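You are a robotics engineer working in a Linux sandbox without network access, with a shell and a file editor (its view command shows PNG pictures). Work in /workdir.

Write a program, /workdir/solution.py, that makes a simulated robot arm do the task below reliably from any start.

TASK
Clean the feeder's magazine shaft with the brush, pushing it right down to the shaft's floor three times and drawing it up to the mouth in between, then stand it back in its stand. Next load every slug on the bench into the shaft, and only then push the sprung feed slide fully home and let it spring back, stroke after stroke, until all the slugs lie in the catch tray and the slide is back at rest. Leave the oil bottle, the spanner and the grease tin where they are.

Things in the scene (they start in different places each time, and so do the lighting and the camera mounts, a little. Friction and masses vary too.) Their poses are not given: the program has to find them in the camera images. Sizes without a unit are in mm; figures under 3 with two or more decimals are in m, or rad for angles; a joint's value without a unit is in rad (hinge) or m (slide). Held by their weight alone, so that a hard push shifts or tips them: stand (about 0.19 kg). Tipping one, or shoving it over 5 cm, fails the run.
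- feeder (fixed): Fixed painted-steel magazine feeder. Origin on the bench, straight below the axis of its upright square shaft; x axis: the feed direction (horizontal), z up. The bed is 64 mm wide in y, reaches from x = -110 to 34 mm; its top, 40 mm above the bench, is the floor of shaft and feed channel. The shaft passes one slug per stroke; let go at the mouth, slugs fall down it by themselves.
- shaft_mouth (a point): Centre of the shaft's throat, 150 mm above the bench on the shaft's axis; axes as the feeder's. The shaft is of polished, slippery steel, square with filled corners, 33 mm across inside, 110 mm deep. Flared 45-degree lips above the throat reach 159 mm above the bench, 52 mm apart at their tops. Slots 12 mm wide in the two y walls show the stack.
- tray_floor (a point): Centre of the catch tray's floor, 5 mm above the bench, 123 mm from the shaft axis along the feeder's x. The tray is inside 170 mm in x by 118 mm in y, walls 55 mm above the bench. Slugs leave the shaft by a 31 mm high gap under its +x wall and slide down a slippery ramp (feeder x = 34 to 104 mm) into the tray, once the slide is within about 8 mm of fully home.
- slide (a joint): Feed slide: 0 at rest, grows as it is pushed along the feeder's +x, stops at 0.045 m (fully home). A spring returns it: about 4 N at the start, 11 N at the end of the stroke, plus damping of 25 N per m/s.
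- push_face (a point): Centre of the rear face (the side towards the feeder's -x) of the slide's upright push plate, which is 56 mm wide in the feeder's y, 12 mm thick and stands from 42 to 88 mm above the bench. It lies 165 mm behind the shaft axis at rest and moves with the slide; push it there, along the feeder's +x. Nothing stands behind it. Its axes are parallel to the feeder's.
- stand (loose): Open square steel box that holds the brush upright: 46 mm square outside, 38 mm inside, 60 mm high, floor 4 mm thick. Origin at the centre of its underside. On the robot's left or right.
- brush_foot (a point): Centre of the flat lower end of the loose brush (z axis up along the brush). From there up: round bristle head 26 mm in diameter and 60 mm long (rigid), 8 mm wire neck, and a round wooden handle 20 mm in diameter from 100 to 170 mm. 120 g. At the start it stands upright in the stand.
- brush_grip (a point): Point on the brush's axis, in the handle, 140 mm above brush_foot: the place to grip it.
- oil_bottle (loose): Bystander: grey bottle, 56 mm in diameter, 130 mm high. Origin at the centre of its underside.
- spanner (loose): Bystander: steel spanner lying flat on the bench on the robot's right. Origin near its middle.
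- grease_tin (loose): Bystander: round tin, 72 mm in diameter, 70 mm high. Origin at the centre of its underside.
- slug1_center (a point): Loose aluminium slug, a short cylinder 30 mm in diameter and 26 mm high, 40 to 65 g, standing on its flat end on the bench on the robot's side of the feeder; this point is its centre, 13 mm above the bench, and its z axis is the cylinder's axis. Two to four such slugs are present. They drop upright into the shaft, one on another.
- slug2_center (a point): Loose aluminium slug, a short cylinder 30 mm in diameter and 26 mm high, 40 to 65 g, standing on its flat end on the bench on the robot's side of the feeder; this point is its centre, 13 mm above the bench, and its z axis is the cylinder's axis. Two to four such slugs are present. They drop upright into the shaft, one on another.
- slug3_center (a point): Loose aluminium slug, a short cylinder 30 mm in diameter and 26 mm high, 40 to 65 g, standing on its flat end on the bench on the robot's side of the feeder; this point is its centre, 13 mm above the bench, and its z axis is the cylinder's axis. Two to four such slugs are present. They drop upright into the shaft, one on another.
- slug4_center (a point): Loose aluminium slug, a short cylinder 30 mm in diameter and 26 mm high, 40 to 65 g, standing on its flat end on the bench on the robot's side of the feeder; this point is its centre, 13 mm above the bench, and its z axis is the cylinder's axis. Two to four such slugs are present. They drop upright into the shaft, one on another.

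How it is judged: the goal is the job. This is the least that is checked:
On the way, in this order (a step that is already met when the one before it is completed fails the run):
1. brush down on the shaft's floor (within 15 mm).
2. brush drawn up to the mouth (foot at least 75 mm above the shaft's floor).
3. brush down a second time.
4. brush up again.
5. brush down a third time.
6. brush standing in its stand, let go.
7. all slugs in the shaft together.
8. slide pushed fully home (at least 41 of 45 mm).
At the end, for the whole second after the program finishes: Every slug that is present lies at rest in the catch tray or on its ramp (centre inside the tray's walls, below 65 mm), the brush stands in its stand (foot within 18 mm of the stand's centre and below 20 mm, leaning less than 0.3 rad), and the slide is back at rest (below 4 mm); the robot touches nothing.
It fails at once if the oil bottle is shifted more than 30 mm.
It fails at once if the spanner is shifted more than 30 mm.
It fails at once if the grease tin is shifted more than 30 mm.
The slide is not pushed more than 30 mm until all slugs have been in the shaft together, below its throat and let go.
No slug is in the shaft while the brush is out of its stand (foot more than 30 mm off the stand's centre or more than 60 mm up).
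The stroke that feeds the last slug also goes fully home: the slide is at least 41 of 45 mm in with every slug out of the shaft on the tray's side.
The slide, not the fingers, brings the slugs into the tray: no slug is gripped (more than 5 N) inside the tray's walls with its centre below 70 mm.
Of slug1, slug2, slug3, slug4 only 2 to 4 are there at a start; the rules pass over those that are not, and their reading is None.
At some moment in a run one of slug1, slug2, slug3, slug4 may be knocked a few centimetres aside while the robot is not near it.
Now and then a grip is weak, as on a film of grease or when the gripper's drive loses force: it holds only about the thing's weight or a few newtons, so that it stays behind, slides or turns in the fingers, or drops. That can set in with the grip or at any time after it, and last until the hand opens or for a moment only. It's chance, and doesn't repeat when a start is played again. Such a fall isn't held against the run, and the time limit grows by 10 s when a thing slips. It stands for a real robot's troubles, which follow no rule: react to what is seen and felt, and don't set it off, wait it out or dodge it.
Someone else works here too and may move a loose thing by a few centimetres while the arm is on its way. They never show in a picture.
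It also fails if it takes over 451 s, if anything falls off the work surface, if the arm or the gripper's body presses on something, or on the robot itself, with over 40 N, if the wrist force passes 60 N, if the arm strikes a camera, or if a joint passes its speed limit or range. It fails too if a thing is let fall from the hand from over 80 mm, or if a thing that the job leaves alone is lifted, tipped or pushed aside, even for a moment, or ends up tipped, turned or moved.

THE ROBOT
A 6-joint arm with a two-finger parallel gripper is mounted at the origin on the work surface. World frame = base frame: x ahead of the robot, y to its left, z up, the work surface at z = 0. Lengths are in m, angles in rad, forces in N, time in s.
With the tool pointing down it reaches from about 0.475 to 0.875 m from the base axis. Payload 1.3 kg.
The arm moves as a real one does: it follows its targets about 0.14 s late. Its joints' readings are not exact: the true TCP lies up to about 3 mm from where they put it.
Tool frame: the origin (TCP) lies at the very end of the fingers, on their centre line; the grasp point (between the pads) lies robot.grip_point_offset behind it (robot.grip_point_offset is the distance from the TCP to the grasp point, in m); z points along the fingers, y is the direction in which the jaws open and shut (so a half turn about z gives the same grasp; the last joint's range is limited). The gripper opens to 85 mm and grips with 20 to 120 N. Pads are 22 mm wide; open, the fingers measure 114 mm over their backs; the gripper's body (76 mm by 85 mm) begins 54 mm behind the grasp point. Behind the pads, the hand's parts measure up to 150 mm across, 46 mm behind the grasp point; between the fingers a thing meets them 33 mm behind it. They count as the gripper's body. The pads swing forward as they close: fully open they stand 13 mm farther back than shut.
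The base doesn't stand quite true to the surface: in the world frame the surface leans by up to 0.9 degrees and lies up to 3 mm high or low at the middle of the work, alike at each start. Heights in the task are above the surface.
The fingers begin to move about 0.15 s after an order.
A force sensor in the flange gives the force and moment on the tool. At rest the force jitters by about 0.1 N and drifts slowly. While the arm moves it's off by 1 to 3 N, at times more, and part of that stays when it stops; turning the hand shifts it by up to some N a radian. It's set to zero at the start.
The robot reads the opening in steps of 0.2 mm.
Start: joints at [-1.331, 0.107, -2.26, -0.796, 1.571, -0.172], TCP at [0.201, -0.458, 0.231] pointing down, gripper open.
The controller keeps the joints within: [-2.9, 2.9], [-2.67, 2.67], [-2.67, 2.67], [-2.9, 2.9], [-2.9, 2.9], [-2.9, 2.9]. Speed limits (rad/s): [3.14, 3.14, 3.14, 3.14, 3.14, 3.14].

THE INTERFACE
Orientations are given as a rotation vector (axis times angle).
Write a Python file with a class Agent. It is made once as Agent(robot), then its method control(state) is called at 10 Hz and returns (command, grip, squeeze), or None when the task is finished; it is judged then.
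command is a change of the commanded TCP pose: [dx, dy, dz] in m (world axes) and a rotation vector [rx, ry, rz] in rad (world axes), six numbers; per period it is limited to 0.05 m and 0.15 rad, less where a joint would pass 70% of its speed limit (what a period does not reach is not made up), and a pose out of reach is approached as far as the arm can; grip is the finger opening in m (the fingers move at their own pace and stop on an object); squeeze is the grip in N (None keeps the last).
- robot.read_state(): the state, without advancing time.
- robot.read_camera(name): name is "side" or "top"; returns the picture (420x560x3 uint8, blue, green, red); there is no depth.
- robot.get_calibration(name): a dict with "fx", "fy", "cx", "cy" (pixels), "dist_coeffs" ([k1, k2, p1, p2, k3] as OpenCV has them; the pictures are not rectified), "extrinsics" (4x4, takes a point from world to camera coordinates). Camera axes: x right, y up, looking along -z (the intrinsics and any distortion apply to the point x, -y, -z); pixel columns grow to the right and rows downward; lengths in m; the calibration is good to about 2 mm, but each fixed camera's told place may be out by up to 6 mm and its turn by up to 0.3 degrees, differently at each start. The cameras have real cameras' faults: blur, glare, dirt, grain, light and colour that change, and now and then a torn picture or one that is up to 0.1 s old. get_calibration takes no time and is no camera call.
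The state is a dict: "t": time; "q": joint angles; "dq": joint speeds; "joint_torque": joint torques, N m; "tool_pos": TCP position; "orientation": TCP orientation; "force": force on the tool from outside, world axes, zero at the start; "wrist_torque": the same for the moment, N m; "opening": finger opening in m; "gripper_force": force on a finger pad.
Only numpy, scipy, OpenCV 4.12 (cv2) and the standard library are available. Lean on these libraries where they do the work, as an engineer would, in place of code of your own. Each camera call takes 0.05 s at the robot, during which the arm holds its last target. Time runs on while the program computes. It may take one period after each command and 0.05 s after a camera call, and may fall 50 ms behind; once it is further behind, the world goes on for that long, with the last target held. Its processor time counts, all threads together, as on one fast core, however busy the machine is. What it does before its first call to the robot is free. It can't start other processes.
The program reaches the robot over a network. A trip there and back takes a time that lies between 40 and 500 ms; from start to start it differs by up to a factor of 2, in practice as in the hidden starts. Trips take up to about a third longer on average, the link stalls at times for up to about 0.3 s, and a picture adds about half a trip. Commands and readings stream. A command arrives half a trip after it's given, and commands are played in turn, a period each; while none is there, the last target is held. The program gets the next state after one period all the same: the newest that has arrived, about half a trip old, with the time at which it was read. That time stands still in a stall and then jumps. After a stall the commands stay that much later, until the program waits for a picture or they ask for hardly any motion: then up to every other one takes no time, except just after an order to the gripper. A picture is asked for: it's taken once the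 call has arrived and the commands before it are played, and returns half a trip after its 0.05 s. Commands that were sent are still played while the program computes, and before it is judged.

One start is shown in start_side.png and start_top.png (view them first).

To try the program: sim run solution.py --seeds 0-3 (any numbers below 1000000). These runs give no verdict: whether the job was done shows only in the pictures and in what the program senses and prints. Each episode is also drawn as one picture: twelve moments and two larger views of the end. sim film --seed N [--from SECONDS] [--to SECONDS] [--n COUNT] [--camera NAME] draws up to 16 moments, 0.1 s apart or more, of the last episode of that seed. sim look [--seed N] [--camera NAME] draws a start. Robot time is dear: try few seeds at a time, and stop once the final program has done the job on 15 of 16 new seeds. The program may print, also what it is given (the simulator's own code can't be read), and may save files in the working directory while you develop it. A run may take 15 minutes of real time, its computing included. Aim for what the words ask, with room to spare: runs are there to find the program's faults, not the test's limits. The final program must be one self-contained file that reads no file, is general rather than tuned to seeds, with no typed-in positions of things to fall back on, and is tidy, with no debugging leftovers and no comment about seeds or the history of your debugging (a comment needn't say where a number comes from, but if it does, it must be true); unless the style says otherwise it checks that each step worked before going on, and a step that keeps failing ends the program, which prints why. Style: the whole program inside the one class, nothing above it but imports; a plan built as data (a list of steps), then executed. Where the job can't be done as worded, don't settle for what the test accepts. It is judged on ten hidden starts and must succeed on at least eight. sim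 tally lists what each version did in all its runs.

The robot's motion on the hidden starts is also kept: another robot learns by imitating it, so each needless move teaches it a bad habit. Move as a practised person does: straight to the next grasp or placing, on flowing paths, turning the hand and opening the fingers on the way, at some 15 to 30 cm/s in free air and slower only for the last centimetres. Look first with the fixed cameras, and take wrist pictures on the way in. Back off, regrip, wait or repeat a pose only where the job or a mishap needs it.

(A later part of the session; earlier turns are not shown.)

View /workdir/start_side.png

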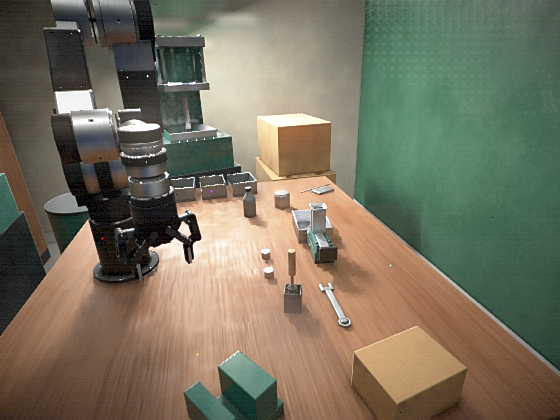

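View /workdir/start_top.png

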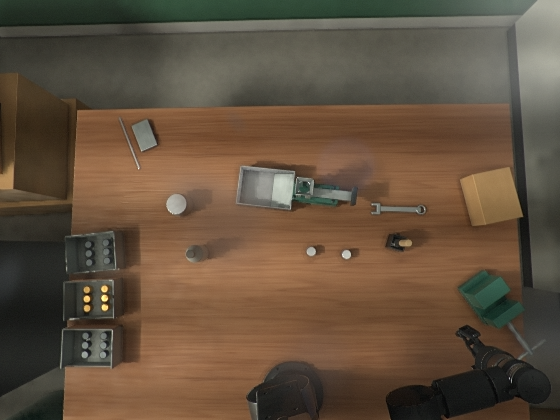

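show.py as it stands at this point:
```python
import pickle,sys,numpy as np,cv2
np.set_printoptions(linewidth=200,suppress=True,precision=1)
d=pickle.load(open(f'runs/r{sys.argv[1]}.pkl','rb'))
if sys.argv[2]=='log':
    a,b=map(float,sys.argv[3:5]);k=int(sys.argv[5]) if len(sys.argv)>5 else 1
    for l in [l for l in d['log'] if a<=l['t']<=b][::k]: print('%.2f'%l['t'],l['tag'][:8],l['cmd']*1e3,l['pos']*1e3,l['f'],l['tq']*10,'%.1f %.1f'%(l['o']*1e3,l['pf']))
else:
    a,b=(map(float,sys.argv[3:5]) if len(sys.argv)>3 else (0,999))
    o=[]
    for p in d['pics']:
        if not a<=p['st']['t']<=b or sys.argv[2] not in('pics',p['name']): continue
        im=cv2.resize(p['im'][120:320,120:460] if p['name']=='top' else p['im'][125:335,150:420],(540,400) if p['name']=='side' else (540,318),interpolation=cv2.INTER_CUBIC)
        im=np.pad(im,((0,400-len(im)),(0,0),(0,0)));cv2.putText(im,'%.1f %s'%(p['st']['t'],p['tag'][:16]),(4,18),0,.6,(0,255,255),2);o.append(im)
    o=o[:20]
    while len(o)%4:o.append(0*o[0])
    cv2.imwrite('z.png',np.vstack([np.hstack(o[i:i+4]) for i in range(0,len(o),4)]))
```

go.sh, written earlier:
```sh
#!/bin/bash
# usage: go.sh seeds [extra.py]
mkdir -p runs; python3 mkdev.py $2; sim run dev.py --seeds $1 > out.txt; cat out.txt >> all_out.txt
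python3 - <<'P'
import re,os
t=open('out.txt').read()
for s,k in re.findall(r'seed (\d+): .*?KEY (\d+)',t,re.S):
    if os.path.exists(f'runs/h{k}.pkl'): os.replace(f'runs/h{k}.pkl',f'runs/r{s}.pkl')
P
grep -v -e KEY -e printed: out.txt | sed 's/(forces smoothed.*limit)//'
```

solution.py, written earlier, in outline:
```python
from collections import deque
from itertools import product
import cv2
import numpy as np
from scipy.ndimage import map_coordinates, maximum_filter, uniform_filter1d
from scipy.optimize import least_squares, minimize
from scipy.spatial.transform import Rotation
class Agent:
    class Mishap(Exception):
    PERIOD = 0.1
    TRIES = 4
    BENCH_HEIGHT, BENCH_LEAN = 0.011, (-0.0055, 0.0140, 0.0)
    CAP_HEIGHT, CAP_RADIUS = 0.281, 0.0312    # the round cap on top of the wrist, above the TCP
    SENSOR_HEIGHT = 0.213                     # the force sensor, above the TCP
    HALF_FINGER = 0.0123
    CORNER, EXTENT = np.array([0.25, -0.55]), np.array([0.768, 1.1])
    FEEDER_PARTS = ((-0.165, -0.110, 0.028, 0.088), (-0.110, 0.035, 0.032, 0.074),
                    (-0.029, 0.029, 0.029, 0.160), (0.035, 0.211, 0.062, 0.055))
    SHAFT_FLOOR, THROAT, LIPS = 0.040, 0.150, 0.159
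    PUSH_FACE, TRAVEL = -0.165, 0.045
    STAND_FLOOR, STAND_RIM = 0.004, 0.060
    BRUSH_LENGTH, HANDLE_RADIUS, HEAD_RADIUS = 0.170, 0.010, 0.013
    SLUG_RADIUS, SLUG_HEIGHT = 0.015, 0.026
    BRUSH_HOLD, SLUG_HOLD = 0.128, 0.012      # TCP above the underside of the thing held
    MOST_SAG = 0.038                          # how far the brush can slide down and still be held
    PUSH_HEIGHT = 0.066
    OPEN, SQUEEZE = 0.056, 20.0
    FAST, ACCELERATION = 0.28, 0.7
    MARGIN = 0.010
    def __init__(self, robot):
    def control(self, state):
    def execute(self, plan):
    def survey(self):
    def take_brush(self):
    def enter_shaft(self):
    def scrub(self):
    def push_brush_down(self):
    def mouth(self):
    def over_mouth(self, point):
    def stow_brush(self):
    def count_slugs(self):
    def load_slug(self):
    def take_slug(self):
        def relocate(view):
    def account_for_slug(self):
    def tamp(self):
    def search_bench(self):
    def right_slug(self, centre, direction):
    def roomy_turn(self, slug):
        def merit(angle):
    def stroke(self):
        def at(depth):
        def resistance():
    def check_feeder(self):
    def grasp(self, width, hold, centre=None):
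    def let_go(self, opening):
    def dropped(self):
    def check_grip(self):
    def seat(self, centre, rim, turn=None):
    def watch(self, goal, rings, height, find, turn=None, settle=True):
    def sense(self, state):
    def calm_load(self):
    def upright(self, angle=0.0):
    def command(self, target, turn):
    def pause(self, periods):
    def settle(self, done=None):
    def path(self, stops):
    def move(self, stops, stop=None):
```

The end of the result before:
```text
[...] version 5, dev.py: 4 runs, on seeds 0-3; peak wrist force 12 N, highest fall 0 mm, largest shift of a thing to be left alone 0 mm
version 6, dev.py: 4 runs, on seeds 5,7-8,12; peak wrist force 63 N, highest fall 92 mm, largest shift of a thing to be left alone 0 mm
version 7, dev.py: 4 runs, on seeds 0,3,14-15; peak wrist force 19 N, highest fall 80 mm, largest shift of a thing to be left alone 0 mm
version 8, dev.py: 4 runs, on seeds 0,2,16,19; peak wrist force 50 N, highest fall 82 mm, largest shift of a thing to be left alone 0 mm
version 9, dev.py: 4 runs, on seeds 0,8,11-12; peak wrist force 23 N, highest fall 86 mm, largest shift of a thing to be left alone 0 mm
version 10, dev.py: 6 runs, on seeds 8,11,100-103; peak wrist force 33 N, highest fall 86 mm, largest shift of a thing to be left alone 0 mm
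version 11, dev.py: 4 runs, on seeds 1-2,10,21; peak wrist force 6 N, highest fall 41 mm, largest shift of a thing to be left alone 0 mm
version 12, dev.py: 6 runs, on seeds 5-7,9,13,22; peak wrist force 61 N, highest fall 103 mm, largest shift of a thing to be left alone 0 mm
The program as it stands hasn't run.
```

```bash
cd /workdir && grep -i -e fall -e "^seed" all_out.txt | cut -c1-420 | tail -40; sed -n 742,760p solution.py; sim --help
```

```text
seed 12: ran (72.36 s, 0.75 s of it while the program computed)
seed 0 drawn, picture: /workdir/pics/film_49_0.png
seed 8 drawn, picture: /workdir/pics/film_49_8.png
seed 11 drawn, picture: /workdir/pics/film_49_11.png
seed 12 drawn, picture: /workdir/pics/film_49_12.png
seed 8: ran (73.43 s, 1.05 s of it while the program computed)
seed 11: ran (81.83 s, 1.1 s of it while the program computed)
seed 100: ran (57.03 s, 0.74 s of it while the program computed)
seed 101: ran (52.58 s, 0.69 s of it while the program computed)
seed 102: ran (77.21 s, 0.93 s of it while the program computed)
seed 103: ran (61.09 s, 0.78 s of it while the program computed)
seed 8 drawn, picture: /workdir/pics/film_55_8.png
seed 11 drawn, picture: /workdir/pics/film_55_11.png
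seed 100 drawn, picture: /workdir/pics/film_55_100.png
seed 101 drawn, picture: /workdir/pics/film_55_101.png
seed 102 drawn, picture: /workdir/pics/film_55_102.png
seed 103 drawn, picture: /workdir/pics/film_55_103.png
seed 1: ran (41.63 s, 0.8 s of it while the program computed)
seed 2: ran (39.45 s, 0.72 s of it while the program computed)
seed 10: ran (41.66 s, 0.92 s of it while the program computed)
seed 21: ran (41.78 s, 0.67 s of it while the program computed)
seed 1 drawn, picture: /workdir/pics/film_59_1.png
seed 2 drawn, picture: /workdir/pics/film_59_2.png
seed 10 drawn, picture: /workdir/pics/film_59_10.png
seed 21 drawn, picture: /workdir/pics/film_59_21.png
seed 5: stopped at 29.92 s: the force at the wrist passed 60 N (29.92 s, 0.68 s of it while the program computed)
seed 6: ran (83.12 s, 1.04 s of it while the program computed)
    fallen None [array([0.44936975, 0.16947732]), array([0.45426649, 0.04045131]), array([ 0.52055844, -0.06425616])]
seed 7: stopped at 26.33 s: the force at the wrist passed 60 N (26.33 s, 0.67 s of it while the program computed)
seed 22: ran (68.78 s, 1.1 s of it while the program computed)
    fallen None []
seed 9: ran (81.78 s, 1.08 s of it while the program computed)
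seed 13: ran (82.1 s, 1.1 s of it while the program computed)
    fallen (array([ 0.505, -0.01 ]), np.float32(0.044666767)) [array([ 0.42155754, -0.1747492 ])]
seed 5 drawn, picture: /workdir/pics/film_65_5.png
seed 6 drawn, picture: /workdir/pics/film_65_6.png
seed 7 drawn, picture: /workdir/pics/film_65_7.png
seed 9 drawn, picture: /workdir/pics/film_65_9.png
seed 13 drawn, picture: /workdir/pics/film_65_13.png
seed 22 drawn, picture: /workdir/pics/film_65_22.png
        pixels = self.project(name, np.dstack([x, y, np.full_like(x, height)])).astype(np.float32)
        return cv2.remap(layer, cv2.resize(pixels, None, fx=block, fy=block), None, cv2.INTER_LINEAR,
                         borderMode=cv2.BORDER_REPLICATE)

    @staticmethod
    def spots(layer, inner, outer):
        """How much a disc stands out from the ring around it, at each pixel."""
        half = int(outer) + 1
        radius = np.hypot(*np.mgrid[-half:half + 1, -half:half + 1])
        disc, ring = radius < inner, (radius > inner + 1.3) & (radius < outer)
        return cv2.filter2D(layer, -1, disc / disc.sum() - ring / ring.sum())

    def peaks(self, score, step, apart, count):
        cells = np.argwhere(score == maximum_filter(score, int(2 * apart / step) | 1))
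        return self.CORNER + step * cells[np.argsort(-score[tuple(cells.T)])[:count]]

    def fit_disc(self, layer, near, radius, height, reach):
        shift, rise = self.match(-layer, *self.outline("top", self.circle(near, radius, height), 32), reach)
        return rise, self.unproject("top", self.project("top", (*near, height)) + shift, height)
usage: sim [-h] {run,look,film,tally} ...

positional arguments:
  {run,look,film,tally}

options:
  -h, --help            show this help message and exit
```

```bash
cd /workdir && grep -v -e seat -e stroke all_out.txt | grep -i -B1 -A3 -e "^seed 10[0-3]: ran" | cut -c1-400 | head -50; grep -i "highest\|let fall\|smoothed" all_out.txt | tail -32 | cut -c1-400
```

```text
    Done after 80.3 s: shaft brushed, 2 slugs fed into the tray.
seed 100: ran (57.03 s, 0.74 s of it while the program computed)
  peaks (forces smoothed over 0.04 s; joint_speed as a share of its limit): {'wrist_N': 22.08, 'joint_speed': 0.41}; upsets: ['slug4 knocked at 7.9 s']
  printed:
    KEY 540039
--
    Done after 55.5 s: shaft brushed, 2 slugs fed into the tray.
seed 101: ran (52.58 s, 0.69 s of it while the program computed)
  peaks (forces smoothed over 0.04 s; joint_speed as a share of its limit): {'wrist_N': 24.02, 'joint_speed': 0.36}; upsets: ['slug3 knocked at 29.5 s']
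  printed:
    KEY 448484
--
    Done after 51.1 s: shaft brushed, 2 slugs fed into the tray.
seed 102: ran (77.21 s, 0.93 s of it while the program computed)
  peaks (forces smoothed over 0.04 s; joint_speed as a share of its limit): {'wrist_N': 25.06, 'joint_speed': 0.37}; upsets: ['slug1 was moved 26 mm at 3.6 s', 'slug3 knocked at 10.5 s']
  printed:
    KEY 350715
--
    Done after 75.7 s: shaft brushed, 4 slugs fed into the tray.
seed 103: ran (61.09 s, 0.78 s of it while the program computed)
  peaks (forces smoothed over 0.04 s; joint_speed as a share of its limit): {'wrist_N': 33.23, 'joint_speed': 0.41}; upsets: ['slug3 knocked at 22.6 s', 'slug2 was moved 18 mm at 29.7 s']
  printed:
    KEY 38549
  peaks (forces smoothed over 0.04 s; joint_speed as a share of its limit): {'wrist_N': 22.26, 'joint_speed': 0.39}; upsets: ['slug3 knocked at 75.3 s']
  peaks (forces smoothed over 0.04 s; joint_speed as a share of its limit): {'wrist_N': 20.84, 'joint_speed': 0.46}; upsets: ['slug2 knocked at 30.2 s']
  peaks (forces smoothed over 0.04 s; joint_speed as a share of its limit): {'wrist_N': 33.04, 'joint_speed': 0.41}; upsets: ['slug4 knocked at 15.6 s', 'slug1 was moved 16 mm at 40.3 s']
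  peaks (forces smoothed over 0.04 s; joint_speed as a share of its limit): {'wrist_N': 62.87, 'joint_speed': 0.34}; upsets: ['slug2 knocked at 15.2 s']
  peaks (forces smoothed over 0.04 s; joint_speed as a share of its limit): {'wrist_N': 11.77, 'joint_speed': 0.42}; upsets: ['slug1 knocked at 65.1 s']
  peaks (forces smoothed over 0.04 s; joint_speed as a share of its limit): {'wrist_N': 14.31, 'joint_speed': 0.36}; upsets: ['slug1 was moved 25 mm at 3.0 s', 'slug4 knocked at 34.4 s']
  peaks (forces smoothed over 0.04 s; joint_speed as a share of its limit): {'wrist_N': 18.99, 'joint_speed': 0.4}; upsets: ['slug4 knocked at 52.1 s']
  peaks (forces smoothed over 0.04 s; joint_speed as a share of its limit): {'wrist_N': 14.57, 'joint_speed': 0.36}; upsets: ['slug3 knocked at 34.1 s']
  peaks (forces smoothed over 0.04 s; joint_speed as a share of its limit): {'wrist_N': 36.57, 'joint_speed': 0.35}
  peaks (forces smoothed over 0.04 s; joint_speed as a share of its limit): {'wrist_N': 27.67, 'joint_speed': 0.38}; upsets: ['slug1 was moved 19 mm at 46.9 s', 'slug4 knocked at 53.3 s']
  peaks (forces smoothed over 0.04 s; joint_speed as a share of its limit): {'wrist_N': 25.58, 'joint_speed': 0.35}; upsets: ['slug1 was moved 20 mm at 3.5 s']
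  peaks (forces smoothed over 0.04 s; joint_speed as a share of its limit): {'wrist_N': 49.92, 'joint_speed': 0.39}; upsets: ['slug4 knocked at 12.3 s']
  peaks (forces smoothed over 0.04 s; joint_speed as a share of its limit): {'wrist_N': 21.79, 'joint_speed': 0.41}; upsets: ['slug1 knocked at 54.5 s']
  peaks (forces smoothed over 0.04 s; joint_speed as a share of its limit): {'wrist_N': 21.93, 'joint_speed': 0.39}; upsets: ['slug4 knocked at 15.6 s', 'slug1 was moved 16 mm at 36.3 s']
  peaks (forces smoothed over 0.04 s; joint_speed as a share of its limit): {'wrist_N': 11.43, 'joint_speed': 0.43}; upsets: ['slug3 knocked at 23.3 s']
  peaks (forces smoothed over 0.04 s; joint_speed as a share of its limit): {'wrist_N': 23.23, 'joint_speed': 0.36}; upsets: ['slug2 knocked at 15.2 s']
  peaks (forces smoothed over 0.04 s; joint_speed as a share of its limit): {'wrist_N': 29.24, 'joint_speed': 0.39}; upsets: ['slug4 knocked at 15.6 s', 'slug1 was moved 16 mm at 31.6 s']
  peaks (forces smoothed over 0.04 s; joint_speed as a share of its limit): {'wrist_N': 17.53, 'joint_speed': 0.43}; upsets: ['slug3 knocked at 23.3 s']
  peaks (forces smoothed over 0.04 s; joint_speed as a share of its limit): {'wrist_N': 22.08, 'joint_speed': 0.41}; upsets: ['slug4 knocked at 7.9 s']
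  peaks (forces smoothed over 0.04 s; joint_speed as a share of its limit): {'wrist_N': 24.02, 'joint_speed': 0.36}; upsets: ['slug3 knocked at 29.5 s']
  peaks (forces smoothed over 0.04 s; joint_speed as a share of its limit): {'wrist_N': 25.06, 'joint_speed': 0.37}; upsets: ['slug1 was moved 26 mm at 3.6 s', 'slug3 knocked at 10.5 s']
  peaks (forces smoothed over 0.04 s; joint_speed as a share of its limit): {'wrist_N': 33.23, 'joint_speed': 0.41}; upsets: ['slug3 knocked at 22.6 s', 'slug2 was moved 18 mm at 29.7 s']
  peaks (forces smoothed over 0.04 s; joint_speed as a share of its limit): {'wrist_N': 3.1, 'joint_speed': 0.51}; upsets: ['slug2 knocked at 40.1 s']
  peaks (forces smoothed over 0.04 s; joint_speed as a share of its limit): {'wrist_N': 2.16, 'joint_speed': 0.51}; upsets: ['slug1 was moved 19 mm at 5.3 s']
  peaks (forces smoothed over 0.04 s; joint_speed as a share of its limit): {'wrist_N': 5.35, 'joint_speed': 0.51}; upsets: ['slug2 knocked at 16.4 s']
  peaks (forces smoothed over 0.04 s; joint_speed as a share of its limit): {'wrist_N': 5.67, 'joint_speed': 0.51}; upsets: ['slug1 knocked at 40.5 s']
  peaks (forces smoothed over 0.04 s; joint_speed as a share of its limit): {'wrist_N': 60.6, 'joint_speed': 0.39}
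  peaks (forces smoothed over 0.04 s; joint_speed as a share of its limit): {'wrist_N': 20.59, 'joint_speed': 0.39}; upsets: ['slug1 knocked at 19.8 s']
  peaks (forces smoothed over 0.04 s; joint_speed as a share of its limit): {'wrist_N': 60.0, 'joint_speed': 0.3}
  peaks (forces smoothed over 0.04 s; joint_speed as a share of its limit): {'wrist_N': 27.33, 'joint_speed': 0.38}
  peaks (forces smoothed over 0.04 s; joint_speed as a share of its limit): {'wrist_N': 27.91, 'joint_speed': 0.37}; upsets: ['slug1 was moved 22 mm at 5.4 s', 'slug4 knocked at 39.2 s']
  peaks (forces smoothed over 0.04 s; joint_speed as a share of its limit): {'wrist_N': 19.22, 'joint_speed': 0.37}; upsets: ['slug1 was moved 32 mm at 3.2 s', 'slug1 knocked at 48.4 s']
```

```bash
cd /workdir && ls -t *.py | head -30; for f in x_*.py; do [ $f != x_inj.py ] && echo "== $f" && cat $f; done; python3 show.py 100 log 28 40 1 | grep -n "load" | awk 'NR>25 && NR<75'
```

```text
dev.py
x_inj.py
t3.py
solution.py
t4.py
x_lay.py
scan.py
ends.py
ed.py
a7.py
t2.py
mkdev.py
v1.py
a6.py
a5.py
x_slip.py
mouth.py
x_drop.py
x_probe.py
cap.py
plot.py
show.py
t1.py
vis.py
a3.py
a2.py
a1.py
exp1.py
avg.py
per.py
== x_drop.py
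class Agent(Logged):
    def execute(s,plan):
        return super().execute([plan[0],('pre',s.pre),plan[-1]])
    def pre(s):
        yield from s.move([((.42,-.25,.24),.28,.1),((.5,-.12,.24),.28,.1),(s.on_feeder(0,0,.3),.28,0)],s.pointing_down())
        yield from s.look_at_rest()
        yield from s.move([(s.on_feeder(0,0,.2),.28,0)]);yield from s.look_at_rest()
        s.sight_cap=lambda v:None
        n=len(s.slugs);s.true=s.feeder+[.0011,0,0]
        off={0:(2,2),1:(-3,3),2:(4,0),3:(0,-4)}[[ (0.653,-.022),(.634,-.029),(.652,-.008),(.650,.035)].index(min([(0.653,-.022),(.634,-.029),(.652,-.008),(.650,.035)],key=lambda c:np.hypot(*(s.f00[:2]-c))))]
        print('offset',off);s.feeder=s.true+np.r_[off,0]/1e3
        yield from s.move([((.6,.36,.25),.28,0)]);top=yield from s.look_at_rest();s.slugs=s.find_slugs(top);print(len(s.slugs),n)
        yield from s.move([((.5,.2,.25),.28,0)])
    def survey(s):
        yield from super().survey();s.f00=s.feeder.copy()
    def feed(s):
        s.feeder=s.true
        rest = s.PUSH_FACE - s.HALF_PAD;z = s.PUSH_HEIGHT
        if s.home is None:
            s.home=1
            yield from s.move([(s.on_feeder(-0.03, 0, 0.20), s.FAST, 0.03)])
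            s.grip = 0.0
            yield from s.move([(s.on_feeder(rest - 0.02, 0, 0.17), s.FAST, 0.06), (s.on_feeder(rest - 0.01, 0, z), 0.15, 0)])
        yield from s.look_at_rest()
        f0=s.force;along = s.on_feeder(1, 0, 0) - s.on_feeder(0, 0, 0)
        j=yield from s.move([(s.on_feeder(rest -.002, 0, z), 0.05, 0),(s.on_feeder(rest + 0.012, 0, z), 0.007, 0)],stop=lambda: (f0 - s.force) @ along > 14)
        if not j: yield from s.move([(s.on_feeder(rest + 0.040, 0, z), 0.07, 0),(s.on_feeder(rest + 0.048, 0, z), 0.03, 0)])
        yield from s.pause(6)
        print('home %.1f'%(1e3*((s.position - s.on_feeder(0, 0, 0)) @ along-rest)),s.time,j,(f0 - s.force) @ along)
        yield from s.move([(s.on_feeder(rest - 0.006, 0, z), 0.09, 0)])
== x_lay.py
class Agent(Logged):
    def execute(s,plan):
        return super().execute([plan[0],('lay',s.lay)])
    def lay(s):
        yield from s.travel((.55,-.1,.25),turn=s.upright());yield from s.look_at_rest()
        for k,(yaw,spot) in enumerate(((0,(.36,-.09)),(.7,(.52,.0)))):
            s.slugs=sorted(s.slugs,key=lambda p:abs(p[1]))
            yield from s.take_slug()
            if k==0:
                yield from s.travel((.40,-.09,.09),turn=s.upright())
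                s.aim=Rotation.from_rotvec([-1.0,0,0])*s.upright()
                yield from s.move([((.40,-.09,.08),.1,0)]);yield from s.move([((.40,-.09,.032),.05,0)]);yield from s.pause(5);print(s.position,s.load,s.log[-1]['q'])
                s.look('side');s.let_go(.056);yield from s.pause(5);yield from s.move([((.40,-.09,.12),.1,0)])
            else:
                yield from s.travel((.50,0.05,.07),turn=s.upright())
                s.aim=Rotation.from_rotvec([0,0,.6])*Rotation.from_rotvec([1.0,0,0])*s.upright()
                yield from s.move([((.50,.05,.075),.1,0)]);yield from s.pause(5);s.let_go(.056);yield from s.pause(5)
            s.aim=s.upright();yield from s.move([((*s.target[:2],.22),.2,0)])
            yield from s.travel((.5,-.4,.25))
            for i in range(2):
                v=yield from s.look_at_rest();print(s.time,np.round(s.find_slugs(v),3).tolist());s.look('side');yield from s.pause(10)
            s.update_slugs(v)
        raise SystemError
== x_probe.py
class Agent(Logged):
    def sense(s,st):
        super().sense(st);s.tq=st['wrist_torque']
    def enter_shaft(s):
        yield from super().enter_shaft()
        s.f0=s.tq
    def dev_probe(s):
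        h=s.brush_hold
        yield from s.move([(s.on_feeder(0.0,-.002,h+.14),.15,0)])
        c=s.target.copy();res=[]
        for ax in (0,1):
            r=[]
            for sg in (1,-1):
                d=np.zeros(3);d[ax]=sg
                yield from s.pause(5)
                yield from s.move([(c+d*.009,.004,0)],stop=lambda:(s.tq-s.f0)@np.cross([0,0,1],d)>.2)
                r.append((s.position-c)@d-((s.tq-s.f0)@np.cross([0,0,1],d))/450)
                yield from s.move([(c,.03,0)])
            c[ax]+=(r[0]-r[1])/2;print('probe',ax,np.round(r,4))
        print('TRUE-vision',((c[:2]-s.feeder[:2])*1e3).round(1),'err',s.errors['top'].round(4))
        s.feeder[0]=c[0];s.sight_cap=lambda v:None
        yield from s.move([(s.on_feeder(0,0,s.floor+.002),.15,0)])
    def feed(s):
        rest = s.PUSH_FACE - s.HALF_PAD;z = s.PUSH_HEIGHT
        if s.home is None:
            s.home=1
            yield from s.move([(s.on_feeder(-0.03, 0, 0.20), s.FAST, 0.03)])
            s.grip = 0.0
            yield from s.move([(s.on_feeder(rest - 0.02, 0, 0.17), s.FAST, 0.06), (s.on_feeder(rest - 0.01, 0, z), 0.15, 0)])
        yield from s.look_at_rest()
        f0=s.force;along = s.on_feeder(1, 0, 0) - s.on_feeder(0, 0, 0)
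        yield from s.move([(s.on_feeder(rest + 0.056, 0, z), 0.007, 0)],stop=lambda: (f0 - s.force) @ along > 15)
        print('home %.1f'%(1e3*((s.position - s.on_feeder(0, 0, 0)) @ along-rest)),s.time)
        yield from s.move([(s.on_feeder(rest - 0.006, 0, z), 0.09, 0)])
== x_slip.py
class Agent(Logged):
    SLUG_HOLD=.012
    def sense(s,st):
        super().sense(st);s.tq=st['wrist_torque']
    def execute(s,plan):
        return super().execute(plan[:3]+[('slip',s.slip),plan[-2],('slugs',s.sl)])
    def slip(s):
        h=s.brush_hold
        yield from s.move([(s.on_feeder(0,-.001,h+.045),.15,0)]);yield from s.pause(5);f0=s.force
        m=[0]
        def g(): m[0]=max(m[0],np.linalg.norm(s.force-f0));return m[0]>42
        yield from s.move([(s.on_feeder(0,-.001,h+.033),.005,0)],stop=g);yield from s.pause(5)
        print('slip force',m[0],s.force-f0,s.position[2]-h,s.pad_force);s.brush_hold=s.position[2]-.04
    def sl(s):
      for k in range(2):
        slug=max(s.slugs,key=lambda p:p[1]*(1-2*k)-10*(s.feeder_distance(p)<.08));s.grip=.056
        yield from s.move([((*s.target[:2],.22),.2,.02),((*slug,.2),.28,.03),((*slug,.06),.28,0)]) if 0 else s.move([((*s.target[:2],.22),.2,.02),((*slug+[0,.09*np.sign(slug[1])],.21),.28,0)])
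        top=yield from s.look_at_rest();slug=min(s.find_slugs(top),key=lambda p:np.linalg.norm(p-slug));pix=s.project('top',(*slug,.026))
        yield from s.move([((*slug,.2),.28,.03),((*slug,.04),.28,0),((*slug,s.SLUG_HOLD),.08,0)]);s.grip=0
        yield from s.look_at_rest();yield from s.await_grip(.03);held=s.position[:2].copy()
        yield from s.move([((*slug,.21),.28,.04),(s.on_feeder(0,0,.21),.28,.02),(s.on_feeder(0,0,.1525+s.SLUG_HOLD),.1,0)])
        yield from s.look_at_rest();c=s.target.copy();off=s.unproject('top',pix,.026)-held
        for ax in (0,1):
            r=[]
            for sg in (1,-1):
                d=np.zeros(3);d[ax]=sg
                if sg==1 and ax==0:t0=s.tq
                yield from s.move([(c+d*.008,.003,0)],stop=lambda:(s.tq-t0)@np.cross([0,0,1],d)>.15)
                r.append((s.position-c)@d-((s.tq-t0)@np.cross([0,0,1],d))/1000)
                yield from s.move([(c,.03,0)]);yield from s.pause(5)
            c[ax]+=(r[0]-r[1])/2;print('  probe',ax,np.round(r,4))
        print('SLUG',slug.round(3),'true-vision',((c[:2]-s.feeder[:2])*1e3).round(1),'inhand',(off*1e3).round(1))
        yield from s.move([(c,.03,0)]);yield from s.move([(c-[0,0,.0055],.02,0)]);yield from s.pause(5);print('  seated',s.force.round(1),s.tq-t0);s.grip=.056;yield from s.pause(5)
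      raise SystemError
46:34.20 load a s [465.2  63.9  12. ] [465.1  -9.6  56. ] [-2.3 -1.2  1.4] [-0.3  0.2  0.2] 56.1 0.0
47:34.32 load a s [465.2  63.9  12. ] [464.5   8.2  50.2] [-2.2 -0.6  0.2] [-0.3  0.1  0.1] 56.1 0.0
48:34.39 load a s [465.2  63.9  12. ] [464.4  23.4  45.5] [-1.8  0.1 -0. ] [0.2 0.1 0.1] 56.1 0.0
49:34.50 load a s [465.2  63.9  12. ] [464.   44.4  38.7] [-2.5  0.6  0.8] [0.8 0.3 0.2] 56.1 0.0
50:34.62 load a s [465.2  63.9  12. ] [464.6  59.9  31.1] [-2.9  1.2  1.7] [1.  0.1 0.1] 56.1 0.0
51:34.72 load a s [465.2  63.9  12. ] [464.4  63.9  23. ] [-3.3  0.9  1.4] [0.6 0.2 0.1] 56.1 0.0
52:34.82 load a s [465.2  63.9  12. ] [463.6  64.7  14.9] [-2.1 -0.4  0.2] [0.3 0.2 0.1] 56.1 0.0
53:34.92 load a s [465.2  63.9  12. ] [463.7  64.6  11.4] [-2.1 -0.1  0.3] [0.4 0.4 0.1] 56.1 0.0
54:35.02 load a s [465.2  63.9  12. ] [464.8  64.5  11.7] [-2.3  0.1  0.6] [0.2 0.1 0.1] 45.2 0.0
55:35.12 load a s [465.2  63.9  12. ] [465.1  64.3  11.9] [-1.7  0.3  0.8] [0.1 0.1 0.1] 31.5 0.0
56:35.23 load a s [465.2  63.9  15.4] [465.4  64.2  12.1] [-2.3  0.8  1.8] [1.  0.7 0.1] 28.9 21.3
57:35.32 load a s [465.2  63.9  25.5] [465.4  64.1  12.1] [-1.8  0.6  1.6] [0.8 0.2 0.1] 28.9 21.3
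58:35.42 load a s [465.2  63.9  42.4] [465.4  64.1  12.1] [-2.3  0.8  1.8] [0.9 0.7 0.1] 28.9 21.3
59:35.52 load a s [465.4  63.9  66. ] [465.4  64.1  12.1] [-2.   0.6  1.4] [1.1 0.6 0. ] 28.9 21.3
60:35.61 load a s [469.5  62.7  93. ] [465.4  64.1  12.1] [-2.1  1.1  1.7] [1.1 0.5 0. ] 28.9 21.3
61:35.73 load a s [479.9  59.8 118.2] [465.4  64.1  12.1] [-1.8  0.9  1.5] [1.1 0.5 0.1] 28.9 21.3
62:35.82 load a s [496.7  55.  139.3] [465.2  64.   12.1] [-2.1  0.7 -0.2] [0.2 0.1 0.1] 28.9 21.2
63:35.92 load a s [518.4  48.9 154.9] [464.4  63.9  15.5] [-2.2 -0.3 -0.8] [0.2 0.3 0.1] 28.9 21.2
64:36.02 load a s [542.8  42.1 165.5] [464.2  63.9  25. ] [-3.2  0.3 -0.9] [0.2 0.2 0. ] 28.9 21.2
65:36.09 load a s [567.7  35.  174.7] [464.3  63.8  36.7] [-3.3  0.7 -1.7] [0.2 0.1 0.1] 28.9 21.2
66:36.22 load a s [592.6  28.  183.9] [465.4  63.6  64.2] [-3.4 -0.2 -1.3] [0.3 0.4 0.2] 28.9 21.2
67:36.33 load a s [616.5  21.3 192.6] [470.1  62.5  92.2] [-2.9  1.4  0.1] [0.6 0.7 0.1] 28.9 21.2
68:36.41 load a s [634.7  16.2 199.3] [478.9  60.3 113.4] [-2.7  0.2 -0.4] [0.6 0.7 0.1] 28.9 21.2
69:36.52 load a s [647.   12.7 203.3] [496.6  55.6 137. ] [-0.9  1.1  0.8] [0.5 0.5 0.1] 28.9 21.2
70:36.62 load a s [653.3  10.9 199.8] [517.3  49.7 153. ] [-1.   1.4 -0.5] [0.4 0.4 0.1] 28.9 21.2
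71:36.72 load a s [654.2  10.7 187.5] [540.4  42.9 164.6] [-2.1 -0.4 -0.1] [0.2 0.3 0. ] 28.9 21.2
72:36.81 load a s [654.2  10.7 175.1] [562.6  36.5 172.9] [-2.5  0.6 -2. ] [0.2 0.2 0.1] 28.9 21.2
73:36.92 load a s [654.2  10.7 167.8] [588.8  28.9 181.9] [-3.  -1.1 -1.2] [0.2 0.1 0.1] 28.9 21.2
74:37.02 load a s [654.2  10.7 164.6] [611.7  22.2 190.1] [-2.9  1.1 -2. ] [ 0.1 -0.3  0.1] 28.9 21.2
75:37.11 load a s [654.2  10.7 161.6] [628.6  17.3 195.9] [-2.1  0.3 -0.6] [ 0.  -0.4  0.1] 28.9 21.2
76:37.22 load a s [654.2  10.7 159.5] [642.6  13.4 199.8] [-2.2 -0.8  0.3] [ 0.  -0.2  0.2] 28.9 21.2
77:37.33 load a s [654.2  10.7 159.5] [649.9  11.5 196. ] [-2.8  0.4  0.7] [ 0.1 -0.3  0.2] 28.9 21.2
78:37.42 load a s [654.2  10.7 159.5] [651.7  11.1 184.3] [-1.9  1.2  0.3] [0.4 0.1 0.1] 28.9 21.2
79:37.49 load a s [654.2  10.7 159.5] [652.4  11.  176.7] [-2.5  0.4  0.1] [0.2 0.1 0. ] 28.9 21.2
80:37.62 load a s [654.2  10.7 159.5] [652.4  11.  166.3] [-2.4  0.4 -0.2] [0.2 0.2 0. ] 28.9 21.2
81:37.70 load a s [654.2  10.7 159.5] [653.3  10.9 164.1] [-1.8  1.2 -0.1] [0.3 0.1 0. ] 28.9 21.2
82:37.83 load a s [654.2  10.7 159.5] [654.3  10.8 162. ] [-1.9  0.4  0.2] [ 0.3 -0.1  0.1] 28.9 21.2
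83:37.92 load a s [654.2  10.7 159.5] [654.2  10.8 160.1] [-1.1  1.   0. ] [ 1.1 -1.7  0.1] 28.9 21.2
84:38.02 load a s [654.2  10.7 159.5] [654.3  10.8 159.7] [-1.8  0.8 -0.1] [ 1.  -0.9  0. ] 28.9 21.2
85:38.12 load a s [654.2  10.7 159.5] [654.3  10.8 159.6] [-1.7  1.2 -0.1] [ 1.  -0.8  0. ] 28.9 21.2
86:38.22 load a s [654.2  10.7 159.5] [654.3  10.8 159.6] [-1.9  1.1  0.5] [ 1.  -0.9  0.1] 28.9 21.2
87:38.33 load a s [654.2  10.7 162.8] [654.3  10.8 159.5] [-1.6  1.   0.4] [ 1.1 -1.3  0. ] 28.9 21.2
88:38.42 load a s [653.2  12.  172.4] [654.3  10.8 159.4] [-1.6  1.1  0.4] [ 1.2 -1.5  0.1] 28.9 21.2
89:38.52 load a s [648.6  18.3 179.5] [654.3  10.8 159.4] [-1.4  1.   0.4] [ 1.2 -1.8  0.1] 28.9 21.2
90:38.62 load a s [640.   30.2 178.5] [654.3  10.8 159.3] [-1.3  1.1  0.3] [ 1.4 -1.9  0.1] 28.9 21.2
91:38.72 load a s [627.7  47.  173.3] [654.1  10.4 159.2] [-2.2  0.7  0.7] [0.2 0.3 0. ] 38.5 0.0
92:38.82 load a s [612.4  68.  166.8] [654.1  10.4 159.2] [-2.2  0.7  0.6] [0.3 0.1 0.2] 44.0 0.0
93:38.92 load a s [596.9  89.2 160.3] [654.   10.4 159.2] [-1.9  0.3  0.6] [0.3 0.  0.2] 44.0 0.0
94:39.00 load a s [581.4 110.5 153.7] [652.5  10.5 159.9] [-2.   0.4 -0.2] [0.2 0.2 0.1] 51.1 0.0
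```

```bash
cd /workdir && cat > x_fall.py <<'E'
class Agent(Logged):
    N=1
    def execute(s,plan):
        return super().execute([plan[0],('pre',s.pre)]+[('load',s.load_slug)]*s.N+[('end',lambda:s.pause(8))])
    def pre(s):
        yield from s.travel((*s.mouth(),.30),turn=s.upright());yield from s.look_at_rest()
        yield from s.travel((.5,-.15,.25));yield from s.look_at_rest()
E
./go.sh 100 x_fall.py; sed -i 's/N=1/N=1;Q=1/' x_fall.py; ./go.sh 101 x_fall.py;  sed -i 's/N=1/N=2/' x_fall.py; ./go.sh 101 x_fall.py; sim tally | tail -4
```

```text
seed 100: ran (17.71 s, 0.71 s of it while the program computed)
  peaks : {'wrist_N': 1.92, 'joint_speed': 0.34}; upsets: ['slug4 knocked at 7.9 s']
    brush 0.147 [ 0.4948 -0.3318] [ 0.4961 -0.3299]
    seat [0.6 0.9 0.4] [ 0.12 -0.21 -0.  ]
    Done after 15.9 s: shaft brushed, 1 slugs fed into the tray.
seed 100 drawn, picture: /workdir/pics/film_66_100.png
1 run
seed 101: ran (16.02 s, 0.54 s of it while the program computed)
  peaks : {'wrist_N': 1.69, 'joint_speed': 0.36}
    brush 0.119 [0.4988 0.3115] [0.4961 0.3148]
    seat [ 0.   0.1 -0.6] [-0.01  0.03  0.01]
    Done after 14.4 s: shaft brushed, 1 slugs fed into the tray.
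seed 101 drawn, picture: /workdir/pics/film_67_101.png
1 run
seed 101: ran (23.11 s, 0.68 s of it while the program computed)
  peaks : {'wrist_N': 6.53, 'joint_speed': 0.36}
    brush 0.119 [0.4988 0.3115] [0.4961 0.3148]
    seat [ 0.  -0.4 -0.2] [-0.01  0.03  0.03]
    seat [0.2 0.2 0.2] [-0.01  0.03  0.01]
    Done after 21.5 s: shaft brushed, 2 slugs fed into the tray.
seed 101 drawn, picture: /workdir/pics/film_68_101.png
1 run
version 13, dev.py: 1 runs, on seeds 100; peak wrist force 2 N, highest fall 65 mm, largest shift of a thing to be left alone 0 mm
version 14, dev.py: 1 runs, on seeds 101; peak wrist force 2 N, highest fall 85 mm, largest shift of a thing to be left alone 0 mm
version 15, dev.py: 1 runs, on seeds 101; peak wrist force 6 N, highest fall 85 mm, largest shift of a thing to be left alone 0 mm
The program as it stands hasn't run.
```

```bash
cd /workdir && cat > x_fall0.py <<'E'
class Agent(Logged):
    N=1
    def execute(s,plan):
        return super().execute([plan[0],('pre',s.pre)]+[('load',s.load_slug)]*s.N+[('end',lambda:s.pause(8))])
    def pre(s):
        yield from s.travel((*s.mouth(),.30),turn=s.upright());yield from s.look_at_rest()
        yield from s.travel((.5,-.15,.25));yield from s.look_at_rest()
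    def seat(s,*a):
        yield from super().seat(*a)
        c=s.calm_load()
        yield from s.extra()
        yield from s.pause(8);print('extra',(s.load-c).round(2),s.opening,s.pad_force)
E
run(){ (cat x_fall0.py; echo "    def extra(s):"; echo "        $1") > x_fall.py; echo "== $1"; ./go.sh ${2:-101} x_fall.py | grep -e extra -e peaks -e Error; sim tally | tail -2 | head -1; }
run "yield from s.move([(s.target+[0,.0025,0],.02,0)])"
run "yield from s.move([(s.target+[.0025,0,0],.02,0)])"
run "s.aim=Rotation.from_rotvec([0,.07,0])*s.aim;yield from s.move([(s.target+[.0005,0,0],.02,0)])"
```

```text
== yield from s.move([(s.target+[0,.0025,0],.02,0)])
  peaks : {'wrist_N': 4.64, 'joint_speed': 0.36}
    extra [ 0.02 -2.89  0.22 -0.55  0.03  0.03] 0.028896 21.220540702342987
version 16, dev.py: 1 runs, on seeds 101; peak wrist force 5 N, highest fall 74 mm, largest shift of a thing to be left alone 0 mm
== yield from s.move([(s.target+[.0025,0,0],.02,0)])
  peaks : {'wrist_N': 4.56, 'joint_speed': 0.36}
    extra [-3.13 -0.08 -0.67  0.02  0.68  0.02] 0.028896 21.172713339328766
version 17, dev.py: 1 runs, on seeds 101; peak wrist force 5 N, highest fall 55 mm, largest shift of a thing to be left alone 0 mm
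== s.aim=Rotation.from_rotvec([0,.07,0])*s.aim;yield from s.move([(s.target+[.0005,0,0],.02,0)])
  peaks : {'wrist_N': 1.96, 'joint_speed': 0.36}
    extra [-0.14 -0.04 -0.24  0.02 -0.06  0.  ] 0.028896 21.232256591320038
version 18, dev.py: 1 runs, on seeds 101; peak wrist force 2 N, highest fall 84 mm, largest shift of a thing to be left alone 0 mm
```

```bash
cd /workdir && cat > frun.sh <<'E'
(cat x_fall0.py; echo "    def extra(s):"; echo "        $1"; echo "    $3") > x_fall.py; echo "== $1"; ./go.sh ${2:-101} x_fall.py | grep -e extra -e peaks -e Error -e seat; sim tally | tail -2 | head -1
E
for s in 100 102 103; do bash frun.sh "yield from s.move([(s.target+[.0033,0,0],.02,0)])" $s "Q=$s"; done; bash frun.sh "yield from s.move([(s.target+[.0033,0,0],.02,0)])" 101 "Q=101"
```

```text
== yield from s.move([(s.target+[.0033,0,0],.02,0)])
  peaks : {'wrist_N': 2.04, 'joint_speed': 0.37}; upsets: ['slug4 knocked at 7.9 s']
    seat [0.7 0.5 0.5] [ 0.13 -0.17  0.01]
    extra [-1.18  0.41  0.02  0.12  0.17 -0.  ] 0.028896 21.152669191360474
version 19, dev.py: 1 runs, on seeds 100; peak wrist force 2 N, highest fall 65 mm, largest shift of a thing to be left alone 0 mm
== yield from s.move([(s.target+[.0033,0,0],.02,0)])
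  peaks : {'wrist_N': 6.64, 'joint_speed': 0.31}; upsets: ['slug1 was moved 26 mm at 8.7 s', 'slug3 knocked at 10.5 s']
    seat [0.2 0.6 0.3] [-0.02  0.01  0.  ]
    extra [-5.09  0.05  0.04  0.04  0.99 -0.  ] 0.028896 21.082482039928436
version 20, dev.py: 1 runs, on seeds 102; peak wrist force 7 N, highest fall 47 mm, largest shift of a thing to be left alone 0 mm
== yield from s.move([(s.target+[.0033,0,0],.02,0)])
  peaks : {'wrist_N': 8.11, 'joint_speed': 0.38}; upsets: ['slug2 was moved 18 mm at 7.9 s']
    seat [-0.4 -0.1  0.1] [-0.01  0.03  0.  ]
    extra [-8.43  1.04  1.42  0.26  1.72 -0.03] 0.028896 21.329345405101776
version 21, dev.py: 1 runs, on seeds 103; peak wrist force 8 N, highest fall 58 mm, largest shift of a thing to be left alone 0 mm
== yield from s.move([(s.target+[.0033,0,0],.02,0)])
  peaks : {'wrist_N': 5.63, 'joint_speed': 0.36}
    seat [ 0.   0.1 -0.5] [-0.    0.02  0.01]
    extra [-5.79  0.   -0.3   0.01  1.21  0.02] 0.028896 21.22727930545807
version 22, dev.py: 1 runs, on seeds 101; peak wrist force 6 N, highest fall 55 mm, largest shift of a thing to be left alone 0 mm
```

```bash
cd /workdir && cat t4.py | head -30; cat > t5.py <<'E'
import pickle,glob,numpy as np,cv2,solution
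from solution import Agent
o=[]
for f in sorted(glob.glob('runs/r*.pkl')):
    d=pickle.load(open(f,'rb'))
    class R:
        def get_calibration(s,n):return d['cal'][n]
    a=Agent(R());S=[]
    for p in d['pics']:
        if p['name']=='side' and p['tag'][:5] in('bring','scrub'):
            a.sense(p['st'])
            if a.position[2]<0.30: S.append(a.brush_strip(a.layers(p['im'])))
    if len(S)<2:continue
    r=[]
    for s in S[1:]:
        sc=cv2.matchTemplate(s,S[0][5:68,3:-3],cv2.TM_CCOEFF_NORMED).max(1);r.append('%d/%.2f'%(sc.argmax()-5,sc.max()))
    print(f,r)
    o.append(np.hstack([np.pad(s,((0,4),(0,3))) for s in (S+[0*S[0]]*5)[:5]]))
while len(o)%4:o.append(0*o[0])
im=np.vstack([np.hstack(o[i:i+4]) for i in range(0,len(o),4)])
cv2.imwrite('z.png',cv2.resize(np.clip(128+im*130,0,255).astype('uint8'),None,fx=2,fy=2))
E
python3 t5.py
```

View /workdir/z.png

```text
from solution import *
import pickle
class R:
    def __init__(s,c):s.c=c
    def get_calibration(s,n):return s.c[n]
np.set_printoptions(precision=3,suppress=True,linewidth=200);T=[]
for sd,t0,t1 in((102,40,47),(12,28,47)):
    d=pickle.load(open(f'runs/r{sd}.pkl','rb'));a=Agent(R(d['cal']))
    for p in d['pics']:
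        if p['name']=='top' and t0<p['st']['t']<t1:
            a.errors=p['errors'];a.feeder=p['feeder'];a.sense(p['st']);Agent.dbg.clear();s=a.find_slugs(a.layers(p['im']));print(sd,a.time,a.position,np.array(p['slugs']).tolist() and np.round(p['slugs'],3).tolist())
            for x in Agent.dbg:
                if x[5]<.4 and x[4]>.55 and x[1]>.2 and x[0][0]<.56 and abs(x[0][1])<.26:print('   ',x[0],np.array(x[1:]),a.out_of_view(x[0],.01,.026))
            T.append(cv2.resize(p['im'][190:300,200:360],None,fx=4,fy=4,interpolation=cv2.INTER_CUBIC))
T=(T+[0*T[0]]*9)[:9];cv2.imwrite('z.png',np.vstack([np.hstack(T[i:i+3]) for i in(0,3,6)]))
runs/r0.pkl ['0/0.97']
runs/r11.pkl ['1/0.98', '0/0.96', '0/0.97']
runs/r12.pkl ['0/0.97']
runs/r13.pkl ['0/0.96', '1/0.98', '13/0.82']
runs/r22.pkl ['0/0.98', '0/0.97', '0/0.97']
runs/r5.pkl ['8/0.94', '39/0.90']
runs/r6.pkl ['-5/0.64', '31/0.50', '-5/0.67', '-5/0.69']
runs/r7.pkl ['0/0.93', '1/0.71']
runs/r8.pkl ['0/0.98', '1/0.98', '1/0.98']
runs/r9.pkl ['0/0.94', '0/0.96', '0/0.96']
```

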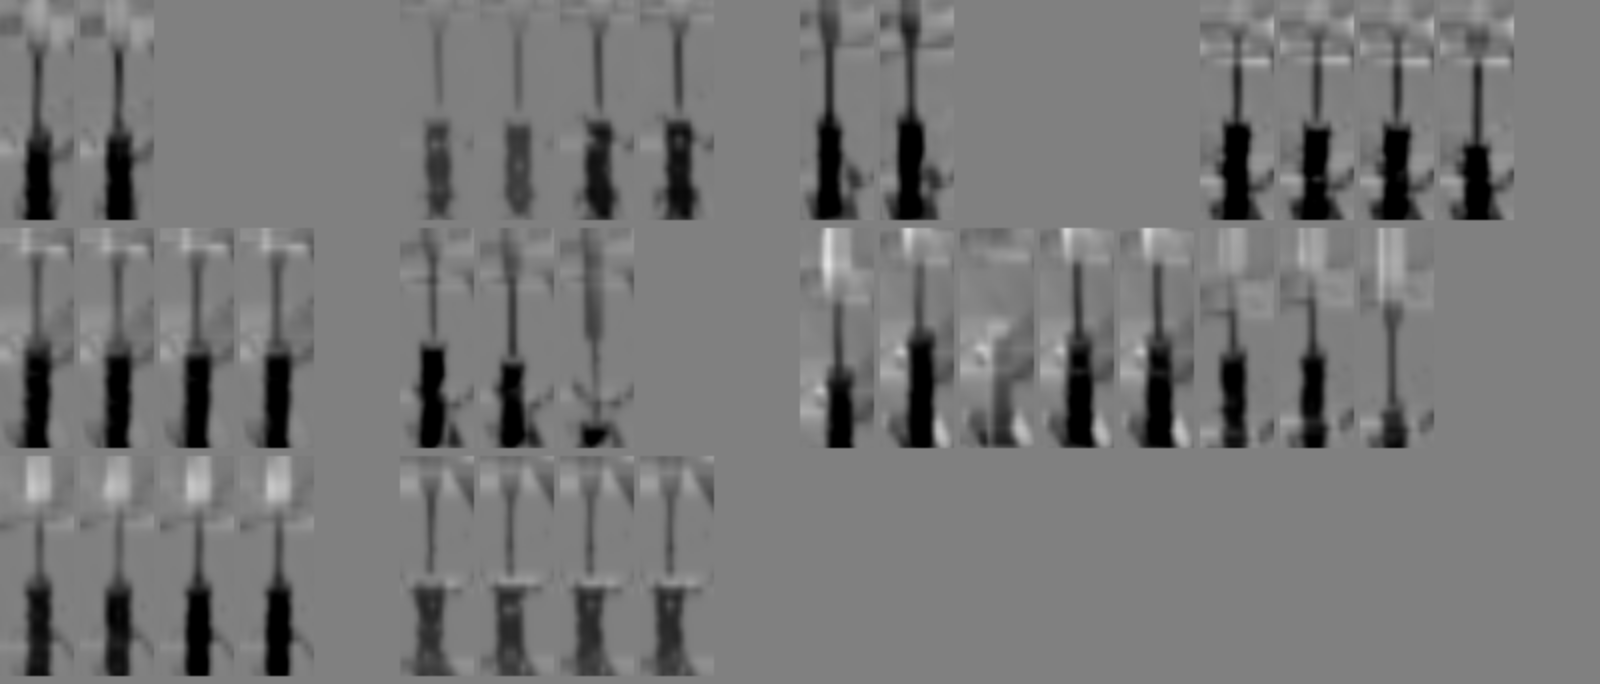

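```bash
cd /workdir && cat > t5.py <<'E'
import pickle,glob,numpy as np,cv2,solution
from solution import *
def head(self,view):
        depths = np.arange(0.04, 0.135, 0.001)
        axis = self.project("side", self.position + np.outer(depths, (0, 0, -1)))
        strip = self.sample(view["light"], axis[:, None] + np.outer(np.arange(-9, 9.1, 0.5), (1, 0)))
        dark = np.maximum(np.median(strip[:, np.r_[0:6, -6:0]], axis=1, keepdims=True) - strip, 0)
        broad = minimum_filter1d(dark, 7, axis=1).max(1)
        e = gaussian_filter1d(broad, 4, order=1)
        k=e.argmax()
        return '%d/%.3f/%.3f'%(depths[k]*1e3,e[k],e[np.abs(np.arange(len(e))-k)>10].max())
from scipy.ndimage import minimum_filter1d,gaussian_filter1d
for f in sorted(glob.glob('runs/r*.pkl')):
    d=pickle.load(open(f,'rb'))
    class R:
        def get_calibration(s,n):return d['cal'][n]
    a=Agent(R());S=[]
    for p in d['pics']:
        if p['name']=='side' and p['tag'][:5] in('bring','scrub'):
            a.sense(p['st'])
            S.append(('H' if a.position[2]>.305 else '')+head(a,a.layers(p['im'])))
    if S:print(f,S)
E
python3 t5.py; grep -A12 "^seed \(11\|8\|9\|13\|22\|7\|6\|5\): " all_out.txt | grep -e "^seed" -e floor -e sag | cut -c1-30 | tail -36 | tr '\n' ' '
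```

```text
runs/r0.pkl ['H76/0.082/0.018', '78/0.050/0.035', '79/0.056/0.020', 'H80/0.089/0.011']
runs/r11.pkl ['H72/0.072/0.013', '72/0.040/0.021', '74/0.045/0.009', '73/0.059/0.014', '72/0.062/0.021']
runs/r12.pkl ['H73/0.069/0.019', '73/0.066/0.014', '73/0.082/0.016', 'H76/0.074/0.024']
runs/r13.pkl ['H89/0.053/0.051', '75/0.106/0.014', '76/0.098/0.019', '77/0.109/0.016', '85/0.088/0.020']
runs/r22.pkl ['H69/0.073/0.022', '73/0.050/0.018', '75/0.059/0.018', '75/0.065/0.016', '75/0.067/0.018']
runs/r5.pkl ['H71/0.072/0.030', '72/0.095/0.021', '79/0.071/0.016', '110/0.072/0.014']
runs/r6.pkl ['H85/0.079/0.021', '84/0.053/0.023', '65/0.058/0.015', '77/0.015/0.015', '68/0.046/0.030', '70/0.049/0.032']
runs/r7.pkl ['H80/0.056/0.017', '76/0.064/0.010', '75/0.065/0.018', '102/0.039/0.020']
runs/r8.pkl ['H81/0.058/0.007', '76/0.054/0.012', '78/0.057/0.013', '78/0.066/0.015', '77/0.067/0.012']
runs/r9.pkl ['H76/0.036/0.018', '77/0.052/0.005', '77/0.054/0.022', '78/0.050/0.012', '77/0.047/0.021']
seed 8: ran (78.13 s, 0.76 s o     sag 3 0.77     sag 13 0.68     sag 6 0.79     sag 3 0.73     sag 6 0.78 seed 11: ran (36.78 s, 0.55 s      sag 3 0.67     sag 14 0.42     sag 13 0.55     sag 9 0.54 seed 8: ran (73.43 s, 1.05 s o     sag 4 0.76     floor 0.5 seed 11: ran (81.83 s, 1.1 s o     sag 2 0.85     floor 0.7 seed 5: stopped at 29.92 s: th     sag -1 1.01     floor 0.5 seed 6: ran (83.12 s, 1.04 s o     sag 19 1.04     floor 18.1     floor -0.8 seed 7: stopped at 26.33 s: th     sag 8 0.74     floor 3.7 seed 22: ran (68.78 s, 1.1 s o     sag -1 0.95     floor 0.1 seed 9: ran (81.78 s, 1.08 s o     sag 3 0.64     floor 0.2 seed 13: ran (82.1 s, 1.1 s of     sag -2 1.17     floor 0.5
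```

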